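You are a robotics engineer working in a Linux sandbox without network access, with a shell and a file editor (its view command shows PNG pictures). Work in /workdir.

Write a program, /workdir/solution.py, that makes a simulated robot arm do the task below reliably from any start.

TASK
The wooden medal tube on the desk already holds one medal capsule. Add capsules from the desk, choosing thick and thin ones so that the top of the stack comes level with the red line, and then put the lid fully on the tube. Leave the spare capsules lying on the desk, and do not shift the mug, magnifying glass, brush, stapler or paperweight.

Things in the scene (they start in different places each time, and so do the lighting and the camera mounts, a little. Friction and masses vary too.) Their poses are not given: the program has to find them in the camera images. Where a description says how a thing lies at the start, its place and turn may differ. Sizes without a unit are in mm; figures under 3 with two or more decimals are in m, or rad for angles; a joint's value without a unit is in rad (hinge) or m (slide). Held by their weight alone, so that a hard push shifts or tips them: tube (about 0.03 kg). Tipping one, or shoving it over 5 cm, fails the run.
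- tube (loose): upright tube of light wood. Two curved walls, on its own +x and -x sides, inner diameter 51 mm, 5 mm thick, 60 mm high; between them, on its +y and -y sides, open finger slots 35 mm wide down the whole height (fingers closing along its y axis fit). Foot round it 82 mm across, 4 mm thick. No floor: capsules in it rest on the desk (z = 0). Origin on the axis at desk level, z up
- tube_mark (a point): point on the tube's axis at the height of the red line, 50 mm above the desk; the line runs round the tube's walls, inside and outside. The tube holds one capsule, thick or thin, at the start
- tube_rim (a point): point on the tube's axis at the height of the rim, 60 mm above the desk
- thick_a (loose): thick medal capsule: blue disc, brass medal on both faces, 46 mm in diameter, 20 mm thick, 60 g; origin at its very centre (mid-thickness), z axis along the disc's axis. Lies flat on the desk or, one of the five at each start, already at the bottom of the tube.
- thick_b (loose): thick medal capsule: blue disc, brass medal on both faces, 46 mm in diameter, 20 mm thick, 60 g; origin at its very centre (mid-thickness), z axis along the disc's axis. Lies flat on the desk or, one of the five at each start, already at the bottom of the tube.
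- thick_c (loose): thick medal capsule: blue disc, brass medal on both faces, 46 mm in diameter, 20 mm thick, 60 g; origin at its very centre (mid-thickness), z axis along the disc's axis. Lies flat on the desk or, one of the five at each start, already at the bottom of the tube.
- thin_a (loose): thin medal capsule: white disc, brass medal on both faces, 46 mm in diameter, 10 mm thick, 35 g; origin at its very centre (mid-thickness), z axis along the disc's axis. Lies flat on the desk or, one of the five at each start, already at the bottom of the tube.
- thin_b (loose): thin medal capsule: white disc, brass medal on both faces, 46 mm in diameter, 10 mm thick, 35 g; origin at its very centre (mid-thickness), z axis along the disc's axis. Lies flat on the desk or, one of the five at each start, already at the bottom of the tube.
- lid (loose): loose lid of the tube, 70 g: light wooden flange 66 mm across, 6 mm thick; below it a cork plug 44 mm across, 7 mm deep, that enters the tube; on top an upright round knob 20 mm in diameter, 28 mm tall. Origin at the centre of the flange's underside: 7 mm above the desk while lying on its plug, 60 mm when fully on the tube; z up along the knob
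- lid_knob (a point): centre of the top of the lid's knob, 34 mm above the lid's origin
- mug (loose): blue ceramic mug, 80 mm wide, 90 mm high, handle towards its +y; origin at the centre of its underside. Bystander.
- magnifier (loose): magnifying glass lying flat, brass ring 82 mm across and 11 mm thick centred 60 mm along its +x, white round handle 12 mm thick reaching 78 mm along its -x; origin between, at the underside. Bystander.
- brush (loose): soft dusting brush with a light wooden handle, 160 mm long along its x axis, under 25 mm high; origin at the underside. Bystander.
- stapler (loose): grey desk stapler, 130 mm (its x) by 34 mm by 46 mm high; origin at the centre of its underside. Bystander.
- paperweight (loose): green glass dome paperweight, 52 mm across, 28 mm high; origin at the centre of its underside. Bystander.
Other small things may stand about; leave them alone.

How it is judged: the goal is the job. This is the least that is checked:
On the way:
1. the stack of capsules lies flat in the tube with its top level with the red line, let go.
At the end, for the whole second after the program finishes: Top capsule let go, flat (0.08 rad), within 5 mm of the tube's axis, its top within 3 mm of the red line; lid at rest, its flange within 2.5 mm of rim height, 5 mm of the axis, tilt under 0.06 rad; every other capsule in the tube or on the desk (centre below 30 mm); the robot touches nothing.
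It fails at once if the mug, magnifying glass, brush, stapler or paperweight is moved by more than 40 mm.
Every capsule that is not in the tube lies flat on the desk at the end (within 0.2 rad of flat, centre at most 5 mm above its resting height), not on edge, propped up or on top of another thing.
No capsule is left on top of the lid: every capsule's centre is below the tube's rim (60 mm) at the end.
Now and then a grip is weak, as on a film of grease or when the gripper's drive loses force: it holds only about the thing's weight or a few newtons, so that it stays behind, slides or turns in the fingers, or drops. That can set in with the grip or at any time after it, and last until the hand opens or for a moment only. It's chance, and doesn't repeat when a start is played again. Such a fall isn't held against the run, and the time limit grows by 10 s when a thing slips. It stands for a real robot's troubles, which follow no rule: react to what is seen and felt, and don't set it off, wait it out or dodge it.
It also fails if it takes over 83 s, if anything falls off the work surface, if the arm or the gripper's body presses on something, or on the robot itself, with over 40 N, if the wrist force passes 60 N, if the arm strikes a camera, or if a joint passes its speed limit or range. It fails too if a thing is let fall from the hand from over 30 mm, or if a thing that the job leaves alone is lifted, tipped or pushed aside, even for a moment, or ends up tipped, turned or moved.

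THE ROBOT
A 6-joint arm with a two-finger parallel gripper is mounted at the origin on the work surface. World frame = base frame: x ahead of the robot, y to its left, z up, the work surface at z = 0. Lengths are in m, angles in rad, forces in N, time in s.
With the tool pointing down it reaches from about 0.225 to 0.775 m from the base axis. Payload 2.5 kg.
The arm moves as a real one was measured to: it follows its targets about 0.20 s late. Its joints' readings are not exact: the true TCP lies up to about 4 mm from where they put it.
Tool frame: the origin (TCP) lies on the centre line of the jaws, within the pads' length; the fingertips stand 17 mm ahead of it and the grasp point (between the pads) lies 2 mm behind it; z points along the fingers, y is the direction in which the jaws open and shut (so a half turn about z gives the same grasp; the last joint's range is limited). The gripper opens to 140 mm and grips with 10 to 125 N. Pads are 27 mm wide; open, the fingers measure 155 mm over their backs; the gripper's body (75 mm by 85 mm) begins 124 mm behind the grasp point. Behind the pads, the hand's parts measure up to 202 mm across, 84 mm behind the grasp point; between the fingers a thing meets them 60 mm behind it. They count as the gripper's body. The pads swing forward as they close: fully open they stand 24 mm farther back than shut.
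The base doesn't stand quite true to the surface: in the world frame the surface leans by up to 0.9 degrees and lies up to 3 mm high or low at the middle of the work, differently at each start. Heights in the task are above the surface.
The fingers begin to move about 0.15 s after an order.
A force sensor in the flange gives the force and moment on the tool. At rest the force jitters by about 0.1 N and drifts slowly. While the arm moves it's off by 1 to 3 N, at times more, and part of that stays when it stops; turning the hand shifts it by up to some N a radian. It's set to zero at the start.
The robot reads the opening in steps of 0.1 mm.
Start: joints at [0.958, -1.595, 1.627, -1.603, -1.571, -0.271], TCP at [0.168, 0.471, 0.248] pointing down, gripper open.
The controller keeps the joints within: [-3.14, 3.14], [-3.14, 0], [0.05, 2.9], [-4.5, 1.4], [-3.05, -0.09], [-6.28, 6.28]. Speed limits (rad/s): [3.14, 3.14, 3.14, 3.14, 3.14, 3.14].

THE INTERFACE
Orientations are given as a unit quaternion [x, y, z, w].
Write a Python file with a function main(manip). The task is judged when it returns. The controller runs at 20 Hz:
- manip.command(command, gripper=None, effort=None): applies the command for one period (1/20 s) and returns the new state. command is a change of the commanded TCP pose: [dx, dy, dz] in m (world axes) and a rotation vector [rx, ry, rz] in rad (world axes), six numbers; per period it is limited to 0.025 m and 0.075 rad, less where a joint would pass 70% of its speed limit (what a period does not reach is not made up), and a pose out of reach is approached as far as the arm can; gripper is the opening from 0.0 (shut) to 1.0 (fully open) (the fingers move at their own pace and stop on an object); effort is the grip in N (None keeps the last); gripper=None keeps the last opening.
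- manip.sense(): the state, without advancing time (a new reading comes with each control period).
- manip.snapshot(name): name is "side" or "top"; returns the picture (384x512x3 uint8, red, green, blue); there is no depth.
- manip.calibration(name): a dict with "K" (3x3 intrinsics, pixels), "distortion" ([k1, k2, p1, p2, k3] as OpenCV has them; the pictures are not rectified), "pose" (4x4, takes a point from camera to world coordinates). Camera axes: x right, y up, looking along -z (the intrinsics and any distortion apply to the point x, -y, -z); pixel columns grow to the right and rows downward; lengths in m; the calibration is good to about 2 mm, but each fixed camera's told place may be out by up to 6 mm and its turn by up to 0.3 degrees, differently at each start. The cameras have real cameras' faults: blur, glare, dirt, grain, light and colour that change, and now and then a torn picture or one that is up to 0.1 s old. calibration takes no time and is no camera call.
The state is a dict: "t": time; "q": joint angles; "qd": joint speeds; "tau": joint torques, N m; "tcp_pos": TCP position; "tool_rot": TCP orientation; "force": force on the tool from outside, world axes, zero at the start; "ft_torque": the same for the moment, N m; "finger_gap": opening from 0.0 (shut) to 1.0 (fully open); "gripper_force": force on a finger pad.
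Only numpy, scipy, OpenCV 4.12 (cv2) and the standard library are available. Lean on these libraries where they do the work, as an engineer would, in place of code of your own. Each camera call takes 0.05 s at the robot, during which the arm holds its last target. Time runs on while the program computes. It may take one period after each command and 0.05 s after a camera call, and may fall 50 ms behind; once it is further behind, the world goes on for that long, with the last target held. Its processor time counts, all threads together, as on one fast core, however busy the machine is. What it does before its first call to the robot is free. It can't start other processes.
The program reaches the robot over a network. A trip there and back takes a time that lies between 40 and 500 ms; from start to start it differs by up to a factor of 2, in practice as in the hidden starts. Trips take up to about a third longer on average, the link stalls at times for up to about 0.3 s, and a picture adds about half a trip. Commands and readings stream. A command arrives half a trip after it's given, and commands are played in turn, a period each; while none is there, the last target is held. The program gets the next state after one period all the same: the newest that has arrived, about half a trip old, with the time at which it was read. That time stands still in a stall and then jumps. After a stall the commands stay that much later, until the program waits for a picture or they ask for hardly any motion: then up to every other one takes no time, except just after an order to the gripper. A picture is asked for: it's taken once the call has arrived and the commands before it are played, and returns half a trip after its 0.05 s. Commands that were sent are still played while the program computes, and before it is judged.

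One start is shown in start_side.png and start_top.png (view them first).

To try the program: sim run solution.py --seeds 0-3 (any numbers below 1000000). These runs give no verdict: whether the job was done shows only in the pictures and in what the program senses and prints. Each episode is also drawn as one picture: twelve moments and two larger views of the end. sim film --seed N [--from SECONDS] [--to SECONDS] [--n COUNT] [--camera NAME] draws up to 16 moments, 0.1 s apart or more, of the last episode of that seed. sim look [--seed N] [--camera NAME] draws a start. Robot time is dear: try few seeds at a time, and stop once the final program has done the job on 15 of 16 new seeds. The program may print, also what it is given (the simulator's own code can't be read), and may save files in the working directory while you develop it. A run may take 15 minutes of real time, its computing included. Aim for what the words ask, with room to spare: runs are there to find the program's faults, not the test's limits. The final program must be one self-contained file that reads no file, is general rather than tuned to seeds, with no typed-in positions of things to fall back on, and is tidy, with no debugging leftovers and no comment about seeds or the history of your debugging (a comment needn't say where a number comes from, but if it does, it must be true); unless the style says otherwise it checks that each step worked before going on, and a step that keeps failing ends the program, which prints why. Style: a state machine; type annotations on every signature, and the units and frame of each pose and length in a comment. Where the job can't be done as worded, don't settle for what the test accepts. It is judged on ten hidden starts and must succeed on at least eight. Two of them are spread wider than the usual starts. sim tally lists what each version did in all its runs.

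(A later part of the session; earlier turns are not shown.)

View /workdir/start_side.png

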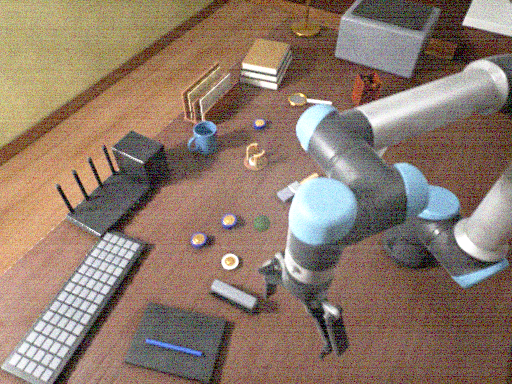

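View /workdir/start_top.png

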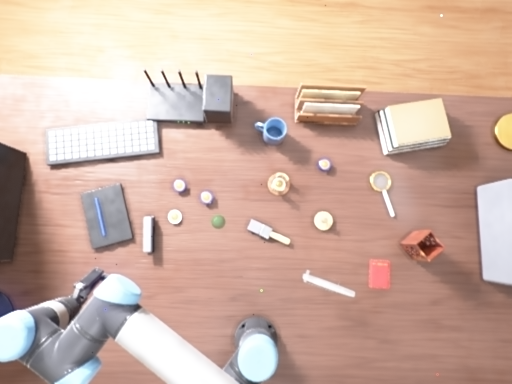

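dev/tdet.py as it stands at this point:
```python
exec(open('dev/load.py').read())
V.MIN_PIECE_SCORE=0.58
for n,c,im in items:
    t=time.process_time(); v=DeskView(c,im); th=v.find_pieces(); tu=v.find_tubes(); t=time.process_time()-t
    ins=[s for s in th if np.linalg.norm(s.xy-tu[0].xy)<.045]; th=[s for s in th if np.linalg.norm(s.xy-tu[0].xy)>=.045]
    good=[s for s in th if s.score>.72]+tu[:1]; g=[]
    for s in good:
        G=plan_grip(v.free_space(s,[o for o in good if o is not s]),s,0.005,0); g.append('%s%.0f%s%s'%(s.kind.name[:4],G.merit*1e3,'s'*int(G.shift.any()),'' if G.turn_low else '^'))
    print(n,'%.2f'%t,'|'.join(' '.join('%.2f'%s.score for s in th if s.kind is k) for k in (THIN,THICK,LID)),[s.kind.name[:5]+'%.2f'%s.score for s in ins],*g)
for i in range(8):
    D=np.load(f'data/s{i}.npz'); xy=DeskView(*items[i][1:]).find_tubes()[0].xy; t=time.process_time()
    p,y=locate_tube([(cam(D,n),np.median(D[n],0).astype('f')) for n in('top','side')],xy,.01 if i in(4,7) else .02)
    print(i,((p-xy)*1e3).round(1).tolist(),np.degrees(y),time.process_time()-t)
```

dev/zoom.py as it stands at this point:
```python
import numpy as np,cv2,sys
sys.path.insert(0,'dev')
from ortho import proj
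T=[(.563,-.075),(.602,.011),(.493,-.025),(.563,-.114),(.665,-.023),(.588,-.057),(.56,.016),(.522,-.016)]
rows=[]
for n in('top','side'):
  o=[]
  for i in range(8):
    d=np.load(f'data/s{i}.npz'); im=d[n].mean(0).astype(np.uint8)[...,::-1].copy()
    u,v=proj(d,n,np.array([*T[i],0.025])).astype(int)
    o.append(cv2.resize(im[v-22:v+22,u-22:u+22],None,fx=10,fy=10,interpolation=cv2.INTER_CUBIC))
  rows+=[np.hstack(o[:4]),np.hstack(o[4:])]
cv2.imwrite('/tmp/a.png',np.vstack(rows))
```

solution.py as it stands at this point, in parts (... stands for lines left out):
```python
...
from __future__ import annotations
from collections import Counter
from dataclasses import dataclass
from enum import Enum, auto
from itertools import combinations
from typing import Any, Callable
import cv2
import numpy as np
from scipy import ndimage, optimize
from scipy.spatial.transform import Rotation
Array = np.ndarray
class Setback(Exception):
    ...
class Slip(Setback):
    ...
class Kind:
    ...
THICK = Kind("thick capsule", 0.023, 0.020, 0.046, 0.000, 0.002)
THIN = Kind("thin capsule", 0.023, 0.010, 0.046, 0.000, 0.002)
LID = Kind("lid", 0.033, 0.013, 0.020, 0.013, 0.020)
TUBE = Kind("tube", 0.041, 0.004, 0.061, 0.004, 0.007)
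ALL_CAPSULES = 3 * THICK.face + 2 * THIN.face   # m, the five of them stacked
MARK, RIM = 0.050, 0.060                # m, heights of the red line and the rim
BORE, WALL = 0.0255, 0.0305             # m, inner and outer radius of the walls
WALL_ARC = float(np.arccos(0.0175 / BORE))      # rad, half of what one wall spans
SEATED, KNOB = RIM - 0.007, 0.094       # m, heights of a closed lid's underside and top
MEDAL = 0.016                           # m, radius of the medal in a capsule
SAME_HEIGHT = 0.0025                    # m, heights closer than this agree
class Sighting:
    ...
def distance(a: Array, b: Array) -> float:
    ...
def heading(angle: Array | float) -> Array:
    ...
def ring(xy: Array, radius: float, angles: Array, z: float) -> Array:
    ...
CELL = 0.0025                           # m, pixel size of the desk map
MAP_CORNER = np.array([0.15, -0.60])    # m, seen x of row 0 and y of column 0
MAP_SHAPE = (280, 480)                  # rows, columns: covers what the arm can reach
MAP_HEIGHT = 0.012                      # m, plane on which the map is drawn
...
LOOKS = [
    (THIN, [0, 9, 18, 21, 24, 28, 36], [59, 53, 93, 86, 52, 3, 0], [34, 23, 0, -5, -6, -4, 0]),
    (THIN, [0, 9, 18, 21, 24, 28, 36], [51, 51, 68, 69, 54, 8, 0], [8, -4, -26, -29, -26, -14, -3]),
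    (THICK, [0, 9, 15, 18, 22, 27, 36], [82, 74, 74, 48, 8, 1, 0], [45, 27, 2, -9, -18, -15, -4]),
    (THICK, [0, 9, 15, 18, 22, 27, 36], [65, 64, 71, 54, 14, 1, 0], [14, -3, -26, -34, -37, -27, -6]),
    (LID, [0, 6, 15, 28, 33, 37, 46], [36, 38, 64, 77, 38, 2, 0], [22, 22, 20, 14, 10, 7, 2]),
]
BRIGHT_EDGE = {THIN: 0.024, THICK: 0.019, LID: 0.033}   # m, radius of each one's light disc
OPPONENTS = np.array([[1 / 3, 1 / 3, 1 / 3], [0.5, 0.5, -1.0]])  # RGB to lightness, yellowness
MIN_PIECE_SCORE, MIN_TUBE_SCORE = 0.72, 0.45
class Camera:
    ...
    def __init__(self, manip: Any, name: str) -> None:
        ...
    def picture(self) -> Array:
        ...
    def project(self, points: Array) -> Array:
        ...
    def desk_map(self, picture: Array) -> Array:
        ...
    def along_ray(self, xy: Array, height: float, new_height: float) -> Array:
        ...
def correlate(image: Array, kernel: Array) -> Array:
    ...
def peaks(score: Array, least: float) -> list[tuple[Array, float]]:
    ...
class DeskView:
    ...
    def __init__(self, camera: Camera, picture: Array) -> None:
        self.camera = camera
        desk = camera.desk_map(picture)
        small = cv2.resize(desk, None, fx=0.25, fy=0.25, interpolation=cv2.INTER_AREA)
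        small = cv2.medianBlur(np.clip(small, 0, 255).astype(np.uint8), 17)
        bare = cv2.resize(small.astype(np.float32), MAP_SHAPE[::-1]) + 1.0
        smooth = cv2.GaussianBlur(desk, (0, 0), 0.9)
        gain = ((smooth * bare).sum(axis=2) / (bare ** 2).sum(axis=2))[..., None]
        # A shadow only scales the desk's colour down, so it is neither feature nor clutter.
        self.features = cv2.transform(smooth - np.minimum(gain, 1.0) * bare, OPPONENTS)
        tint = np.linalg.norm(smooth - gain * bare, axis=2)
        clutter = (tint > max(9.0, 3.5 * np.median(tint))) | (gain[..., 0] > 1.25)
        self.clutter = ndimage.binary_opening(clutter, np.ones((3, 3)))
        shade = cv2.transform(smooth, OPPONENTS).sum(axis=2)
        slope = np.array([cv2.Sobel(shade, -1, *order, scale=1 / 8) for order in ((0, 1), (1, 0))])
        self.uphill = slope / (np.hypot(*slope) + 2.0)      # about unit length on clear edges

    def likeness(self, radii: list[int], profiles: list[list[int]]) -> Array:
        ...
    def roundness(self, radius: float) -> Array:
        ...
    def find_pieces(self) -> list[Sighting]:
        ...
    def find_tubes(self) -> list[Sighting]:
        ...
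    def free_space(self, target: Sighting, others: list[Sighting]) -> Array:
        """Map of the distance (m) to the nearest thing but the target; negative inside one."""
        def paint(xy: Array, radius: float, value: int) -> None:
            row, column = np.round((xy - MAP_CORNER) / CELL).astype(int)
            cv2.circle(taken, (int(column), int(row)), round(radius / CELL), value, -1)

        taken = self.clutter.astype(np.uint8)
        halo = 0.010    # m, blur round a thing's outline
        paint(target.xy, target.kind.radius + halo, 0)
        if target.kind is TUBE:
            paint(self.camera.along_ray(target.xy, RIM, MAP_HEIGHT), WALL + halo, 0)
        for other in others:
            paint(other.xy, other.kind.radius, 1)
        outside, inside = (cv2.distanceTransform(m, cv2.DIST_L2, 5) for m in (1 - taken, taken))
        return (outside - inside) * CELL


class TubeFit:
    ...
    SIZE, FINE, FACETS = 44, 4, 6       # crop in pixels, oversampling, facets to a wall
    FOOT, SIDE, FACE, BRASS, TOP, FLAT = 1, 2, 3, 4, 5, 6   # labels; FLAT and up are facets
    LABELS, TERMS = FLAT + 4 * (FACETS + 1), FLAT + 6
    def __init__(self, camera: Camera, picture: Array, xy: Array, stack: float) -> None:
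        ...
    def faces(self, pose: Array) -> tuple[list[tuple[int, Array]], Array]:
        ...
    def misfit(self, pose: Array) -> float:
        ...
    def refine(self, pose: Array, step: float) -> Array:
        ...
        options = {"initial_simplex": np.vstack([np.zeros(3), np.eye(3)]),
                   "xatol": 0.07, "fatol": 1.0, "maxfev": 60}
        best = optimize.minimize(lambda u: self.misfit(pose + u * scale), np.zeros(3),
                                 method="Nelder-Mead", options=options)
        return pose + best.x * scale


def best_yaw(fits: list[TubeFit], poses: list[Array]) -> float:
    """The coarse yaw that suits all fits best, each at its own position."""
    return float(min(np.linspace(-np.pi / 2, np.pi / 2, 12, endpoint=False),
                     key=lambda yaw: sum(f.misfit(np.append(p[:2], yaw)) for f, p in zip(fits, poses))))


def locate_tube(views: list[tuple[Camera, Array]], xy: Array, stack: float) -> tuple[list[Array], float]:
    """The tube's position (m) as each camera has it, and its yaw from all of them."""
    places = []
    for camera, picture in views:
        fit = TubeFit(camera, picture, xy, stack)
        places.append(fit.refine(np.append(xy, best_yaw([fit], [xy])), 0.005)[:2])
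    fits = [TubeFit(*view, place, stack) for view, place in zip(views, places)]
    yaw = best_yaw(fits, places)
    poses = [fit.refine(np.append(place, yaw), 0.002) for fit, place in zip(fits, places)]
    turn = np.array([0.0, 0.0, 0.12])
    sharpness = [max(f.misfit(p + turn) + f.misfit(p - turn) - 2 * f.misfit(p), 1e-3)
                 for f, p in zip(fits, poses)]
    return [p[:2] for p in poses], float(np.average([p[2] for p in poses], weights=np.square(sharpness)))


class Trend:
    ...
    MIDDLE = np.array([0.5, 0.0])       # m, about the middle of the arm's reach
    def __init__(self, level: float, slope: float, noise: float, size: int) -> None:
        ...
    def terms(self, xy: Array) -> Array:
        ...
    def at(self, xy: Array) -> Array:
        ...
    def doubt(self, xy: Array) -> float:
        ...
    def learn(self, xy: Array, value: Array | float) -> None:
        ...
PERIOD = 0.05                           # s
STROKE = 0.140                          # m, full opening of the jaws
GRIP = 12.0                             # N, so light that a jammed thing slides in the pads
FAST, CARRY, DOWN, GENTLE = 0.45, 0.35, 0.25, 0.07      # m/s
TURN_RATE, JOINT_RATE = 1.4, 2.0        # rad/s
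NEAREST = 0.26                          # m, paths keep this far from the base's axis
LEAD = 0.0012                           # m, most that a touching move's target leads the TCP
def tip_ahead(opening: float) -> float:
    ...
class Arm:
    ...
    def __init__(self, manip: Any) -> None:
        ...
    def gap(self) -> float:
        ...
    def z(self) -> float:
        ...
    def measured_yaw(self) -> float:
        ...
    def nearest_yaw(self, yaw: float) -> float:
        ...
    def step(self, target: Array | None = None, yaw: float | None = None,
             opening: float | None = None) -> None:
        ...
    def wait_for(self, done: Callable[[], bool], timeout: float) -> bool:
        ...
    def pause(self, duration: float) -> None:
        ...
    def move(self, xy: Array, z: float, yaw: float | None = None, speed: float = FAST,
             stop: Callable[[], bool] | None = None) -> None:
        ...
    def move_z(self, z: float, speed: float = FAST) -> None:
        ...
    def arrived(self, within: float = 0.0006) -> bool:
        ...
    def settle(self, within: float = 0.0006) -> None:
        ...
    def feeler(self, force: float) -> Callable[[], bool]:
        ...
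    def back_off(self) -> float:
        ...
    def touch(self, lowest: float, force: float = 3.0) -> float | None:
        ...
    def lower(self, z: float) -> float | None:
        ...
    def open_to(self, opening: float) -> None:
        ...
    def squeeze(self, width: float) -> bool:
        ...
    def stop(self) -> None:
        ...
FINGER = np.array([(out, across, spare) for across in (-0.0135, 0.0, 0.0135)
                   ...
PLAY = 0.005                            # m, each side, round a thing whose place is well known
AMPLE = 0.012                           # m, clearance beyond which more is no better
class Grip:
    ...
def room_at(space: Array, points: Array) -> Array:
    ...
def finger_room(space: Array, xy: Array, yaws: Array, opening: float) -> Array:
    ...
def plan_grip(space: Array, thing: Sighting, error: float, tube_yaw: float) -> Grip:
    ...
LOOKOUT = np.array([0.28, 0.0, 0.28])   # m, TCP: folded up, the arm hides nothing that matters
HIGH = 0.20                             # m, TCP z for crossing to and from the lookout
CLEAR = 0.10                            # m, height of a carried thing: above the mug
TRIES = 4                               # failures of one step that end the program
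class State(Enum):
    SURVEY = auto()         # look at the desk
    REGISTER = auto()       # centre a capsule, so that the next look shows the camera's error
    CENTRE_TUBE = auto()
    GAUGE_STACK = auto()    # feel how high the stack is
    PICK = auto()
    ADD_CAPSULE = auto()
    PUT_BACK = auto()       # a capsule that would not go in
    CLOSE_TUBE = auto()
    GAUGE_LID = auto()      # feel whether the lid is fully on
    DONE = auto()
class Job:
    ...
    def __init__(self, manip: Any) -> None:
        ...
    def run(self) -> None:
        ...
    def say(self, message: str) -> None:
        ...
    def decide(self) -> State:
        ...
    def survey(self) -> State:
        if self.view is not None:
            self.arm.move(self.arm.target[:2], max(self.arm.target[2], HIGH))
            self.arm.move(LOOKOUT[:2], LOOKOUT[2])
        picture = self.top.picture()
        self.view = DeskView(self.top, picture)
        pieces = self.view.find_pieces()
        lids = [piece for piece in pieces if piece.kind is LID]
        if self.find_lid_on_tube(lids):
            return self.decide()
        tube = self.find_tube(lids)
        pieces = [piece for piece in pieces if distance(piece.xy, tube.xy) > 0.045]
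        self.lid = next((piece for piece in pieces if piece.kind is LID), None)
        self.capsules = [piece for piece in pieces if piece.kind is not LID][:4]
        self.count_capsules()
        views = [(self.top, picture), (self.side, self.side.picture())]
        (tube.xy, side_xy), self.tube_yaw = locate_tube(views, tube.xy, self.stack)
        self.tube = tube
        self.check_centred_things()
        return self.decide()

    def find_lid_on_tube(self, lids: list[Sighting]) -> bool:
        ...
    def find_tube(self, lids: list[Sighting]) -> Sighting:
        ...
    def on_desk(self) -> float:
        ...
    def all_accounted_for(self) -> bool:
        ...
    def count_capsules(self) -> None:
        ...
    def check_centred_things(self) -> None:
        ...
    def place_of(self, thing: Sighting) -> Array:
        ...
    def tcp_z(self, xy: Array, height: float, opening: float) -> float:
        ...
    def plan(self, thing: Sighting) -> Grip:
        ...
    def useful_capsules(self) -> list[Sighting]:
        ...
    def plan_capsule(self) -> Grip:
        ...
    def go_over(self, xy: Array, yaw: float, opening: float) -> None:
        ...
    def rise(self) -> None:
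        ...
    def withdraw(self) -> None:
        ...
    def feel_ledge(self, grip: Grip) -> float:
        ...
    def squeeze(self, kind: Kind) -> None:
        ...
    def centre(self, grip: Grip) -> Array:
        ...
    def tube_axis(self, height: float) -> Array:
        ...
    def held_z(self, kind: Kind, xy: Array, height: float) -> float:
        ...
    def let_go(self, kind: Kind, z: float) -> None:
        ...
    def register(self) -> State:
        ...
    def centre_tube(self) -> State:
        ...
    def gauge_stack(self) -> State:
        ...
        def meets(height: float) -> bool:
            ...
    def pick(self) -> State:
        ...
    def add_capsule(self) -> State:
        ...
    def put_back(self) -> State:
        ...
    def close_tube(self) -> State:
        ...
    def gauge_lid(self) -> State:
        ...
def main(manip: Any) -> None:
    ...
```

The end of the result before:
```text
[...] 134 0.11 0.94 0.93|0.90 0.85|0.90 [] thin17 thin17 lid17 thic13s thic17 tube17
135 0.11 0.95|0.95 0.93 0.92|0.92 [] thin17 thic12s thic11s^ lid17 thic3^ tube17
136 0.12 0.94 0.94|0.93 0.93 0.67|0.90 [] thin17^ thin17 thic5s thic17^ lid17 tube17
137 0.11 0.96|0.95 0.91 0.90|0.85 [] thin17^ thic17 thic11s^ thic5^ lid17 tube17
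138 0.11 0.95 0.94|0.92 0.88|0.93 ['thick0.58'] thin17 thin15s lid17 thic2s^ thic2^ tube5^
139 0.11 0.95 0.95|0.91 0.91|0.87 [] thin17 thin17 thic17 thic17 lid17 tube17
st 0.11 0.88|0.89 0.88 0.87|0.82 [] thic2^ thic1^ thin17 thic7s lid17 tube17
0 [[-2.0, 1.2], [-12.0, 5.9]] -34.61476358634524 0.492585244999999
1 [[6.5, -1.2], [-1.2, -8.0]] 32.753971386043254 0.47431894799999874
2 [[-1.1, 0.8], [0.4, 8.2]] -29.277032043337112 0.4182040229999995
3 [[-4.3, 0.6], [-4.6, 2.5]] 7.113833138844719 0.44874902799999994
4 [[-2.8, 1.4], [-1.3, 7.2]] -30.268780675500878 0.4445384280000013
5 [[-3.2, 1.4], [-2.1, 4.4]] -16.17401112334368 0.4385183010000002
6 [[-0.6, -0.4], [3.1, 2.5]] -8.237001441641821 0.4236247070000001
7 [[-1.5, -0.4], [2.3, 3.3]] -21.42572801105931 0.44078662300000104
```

```bash
cd /workdir; python3 - <<'E'
s=open('solution.py').read()
a=s.index('def best_yaw'); b=s.index('    turn = np.array([0.0, 0.0, 0.12])')
s=s[:a]+'''def best_yaw(fits: list[TubeFit], places: list[Array]) -> float:
    """The coarse yaw that suits all fits best, each at its own position (m)."""
    return float(min(np.linspace(-np.pi / 2, np.pi / 2, 12, endpoint=False),
                     key=lambda yaw: sum(f.misfit(np.append(xy, yaw)) for f, xy in zip(fits, places))))


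def locate_tube(top: tuple[Camera, Array], side: tuple[Camera, Array],
                xy: Array, stack: float) -> tuple[list[Array], float]:
    """The tube's seen position (m) and its yaw, from a rough seen position and the stack (m)."""
    rough = TubeFit(*side, xy, stack)
    side_xy = rough.refine(np.append(xy, best_yaw([rough], [xy])), 0.006)[:2]
    fits, places = [TubeFit(*top, xy, stack), TubeFit(*side, side_xy, stack)], [xy, side_xy]
    yaw = best_yaw(fits, places)
    poses = [fit.refine(np.append(place, yaw), 0.002) for fit, place in zip(fits, places)]
'''+s[b:]
s=s.replace('''        views = [(self.top, picture), (self.side, self.side.picture())]
        (tube.xy, side_xy), self.tube_yaw = locate_tube(views, tube.xy, self.stack)''','''        (tube.xy, side_xy), self.tube_yaw = locate_tube((self.top, picture), (self.side, self.side.picture()), tube.xy, self.stack)''')
s=s.replace('''        tint = np.linalg.norm(smooth - gain * bare, axis=2)
        clutter = (tint > max(9.0, 3.5 * np.median(tint))) | (gain[..., 0] > 1.25)
        self.clutter = ndimage.binary_opening(clutter, np.ones((3, 3)))
''','''        self.tint, self.light = smooth - gain * bare, gain[..., 0] > 1.25
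''')
a=s.index('        def paint(xy'); b=s.index('        outside, inside =')
s=s[:a]+'''        cells = MAP_CORNER + np.moveaxis(np.indices(MAP_SHAPE), 0, -1) * CELL

        def disc(xy: Array, radius: float) -> Array:
            return np.hypot(cells[..., 0] - xy[0], cells[..., 1] - xy[1]) < radius

        tint = np.linalg.norm(self.tint, axis=2)
        # Colour bleeds well past a thing's outline, so it counts for less near a stronger one.
        coloured = tint > np.maximum(max(9.0, 3.5 * np.median(tint)),
                                     0.45 * cv2.dilate(tint, np.ones((9, 9))))
        taken = ndimage.binary_opening(coloured | self.light, np.ones((3, 3)))
        blur = 0.010    # m
        taken &= ~disc(target.xy, target.kind.radius + blur)
        if target.kind is TUBE:
            taken &= ~disc(self.camera.along_ray(target.xy, RIM, MAP_HEIGHT), WALL + blur)
        else:
            taken &= ~disc(self.camera.along_ray(target.xy, 0.0, target.kind.face), target.kind.radius + blur)
        for other in others:
            taken |= disc(other.xy, other.kind.radius)
'''+s[b:].replace("for m in (1 - taken, taken))","for m in np.uint8([~taken, taken]))")
open('solution.py','w').write(s)
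E
sed -i "s/locate_tube(\[/locate_tube(*[/" dev/tdet.py
cat > dev/tgrip.py <<'E'
exec(open('dev/load.py').read())
o=[];ms=[]
for n,c,im in items:
    v=DeskView(c,im); th=v.find_pieces(); tu=v.find_tubes(); d=c.desk_map(im)
    good=[s for s in th if np.linalg.norm(s.xy-tu[0].xy)>=.045]+tu[:1]
    for s in good:
        t=time.process_time(); sp=v.free_space(s,[o for o in good if o is not s]); G=plan_grip(sp,s,0.005,0); t=time.process_time()-t
        r,k=((s.xy-MAP_CORNER)/CELL).round().astype(int)
        z=cv2.resize(np.clip(d[r-32:r+33,k-32:k+33,::-1],0,255).astype(np.uint8),None,fx=3,fy=3,interpolation=cv2.INTER_CUBIC)
        m=cv2.resize((sp[r-32:r+33,k-32:k+33]<0).astype(np.uint8),None,fx=3,fy=3,interpolation=0); z[m>cv2.erode(m,np.ones((3,3)))]=(0,255,0)
        for y,sh,op,col in((G.yaws[0],0,G.opening,(0,0,255)),(G.yaws[1],G.shift,G.opening,(255,0,255))):
          for sg in(1,-1):
            P=np.array([sh+sg*heading(y)*(op/2+a)+heading(y+np.pi/2)*b for a,b in((0,-.0135),(0,.0135),(.008,.0135),(.008,-.0135))])
            cv2.polylines(z,[(P[:,::-1]/CELL*3+97).astype(np.int32)],True,col)
        cv2.putText(z,'%s %.0f'%(n,G.merit*1e3),(2,14),0,.5,(255,255,255)); o.append(z); ms.append(G.merit)
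print(t,np.histogram(np.array(ms)*1e3,[-9,0,3,6,10,16,30]))
i=np.argsort(ms)[:72]; o=[o[j] for j in i]
cv2.imwrite('/tmp/a.png',np.vstack([np.hstack(o[i:i+9]) for i in range(0,72,9)]))
E
OMP_NUM_THREADS=1 python3 dev/tdet.py | tail -8;OMP_NUM_THREADS=1 python3 dev/tgrip.py
```

View /tmp/a.png

```text
0 [[-1.8, 1.7], [-11.4, 6.2]] -34.790769539222225 0.42219672599999925
1 [[-2.6, -1.9], [-1.6, -7.3]] 34.048090265860104 0.4193749649999994
2 [[-1.0, 1.4], [0.3, 8.4]] -29.474993724540212 0.3403693679999993
3 [[-4.4, 0.9], [-4.6, 2.0]] 6.271631699297803 0.3596009020000004
4 [[-2.8, 1.3], [-0.6, 7.6]] -30.24212473105897 0.3473956670000007
5 [[-3.1, 1.4], [-2.2, 4.6]] -15.94716944018959 0.38923285699999965
6 [[-0.8, -0.3], [3.6, 1.9]] -8.141266046230914 0.3576994469999999
7 [[-1.5, -0.4], [2.1, 3.8]] -20.47356425523741 0.3712701050000007
0.020053112999999456 (array([  1,   4,   7,   9,  28, 245]), array([-9,  0,  3,  6, 10, 16, 30]))
```

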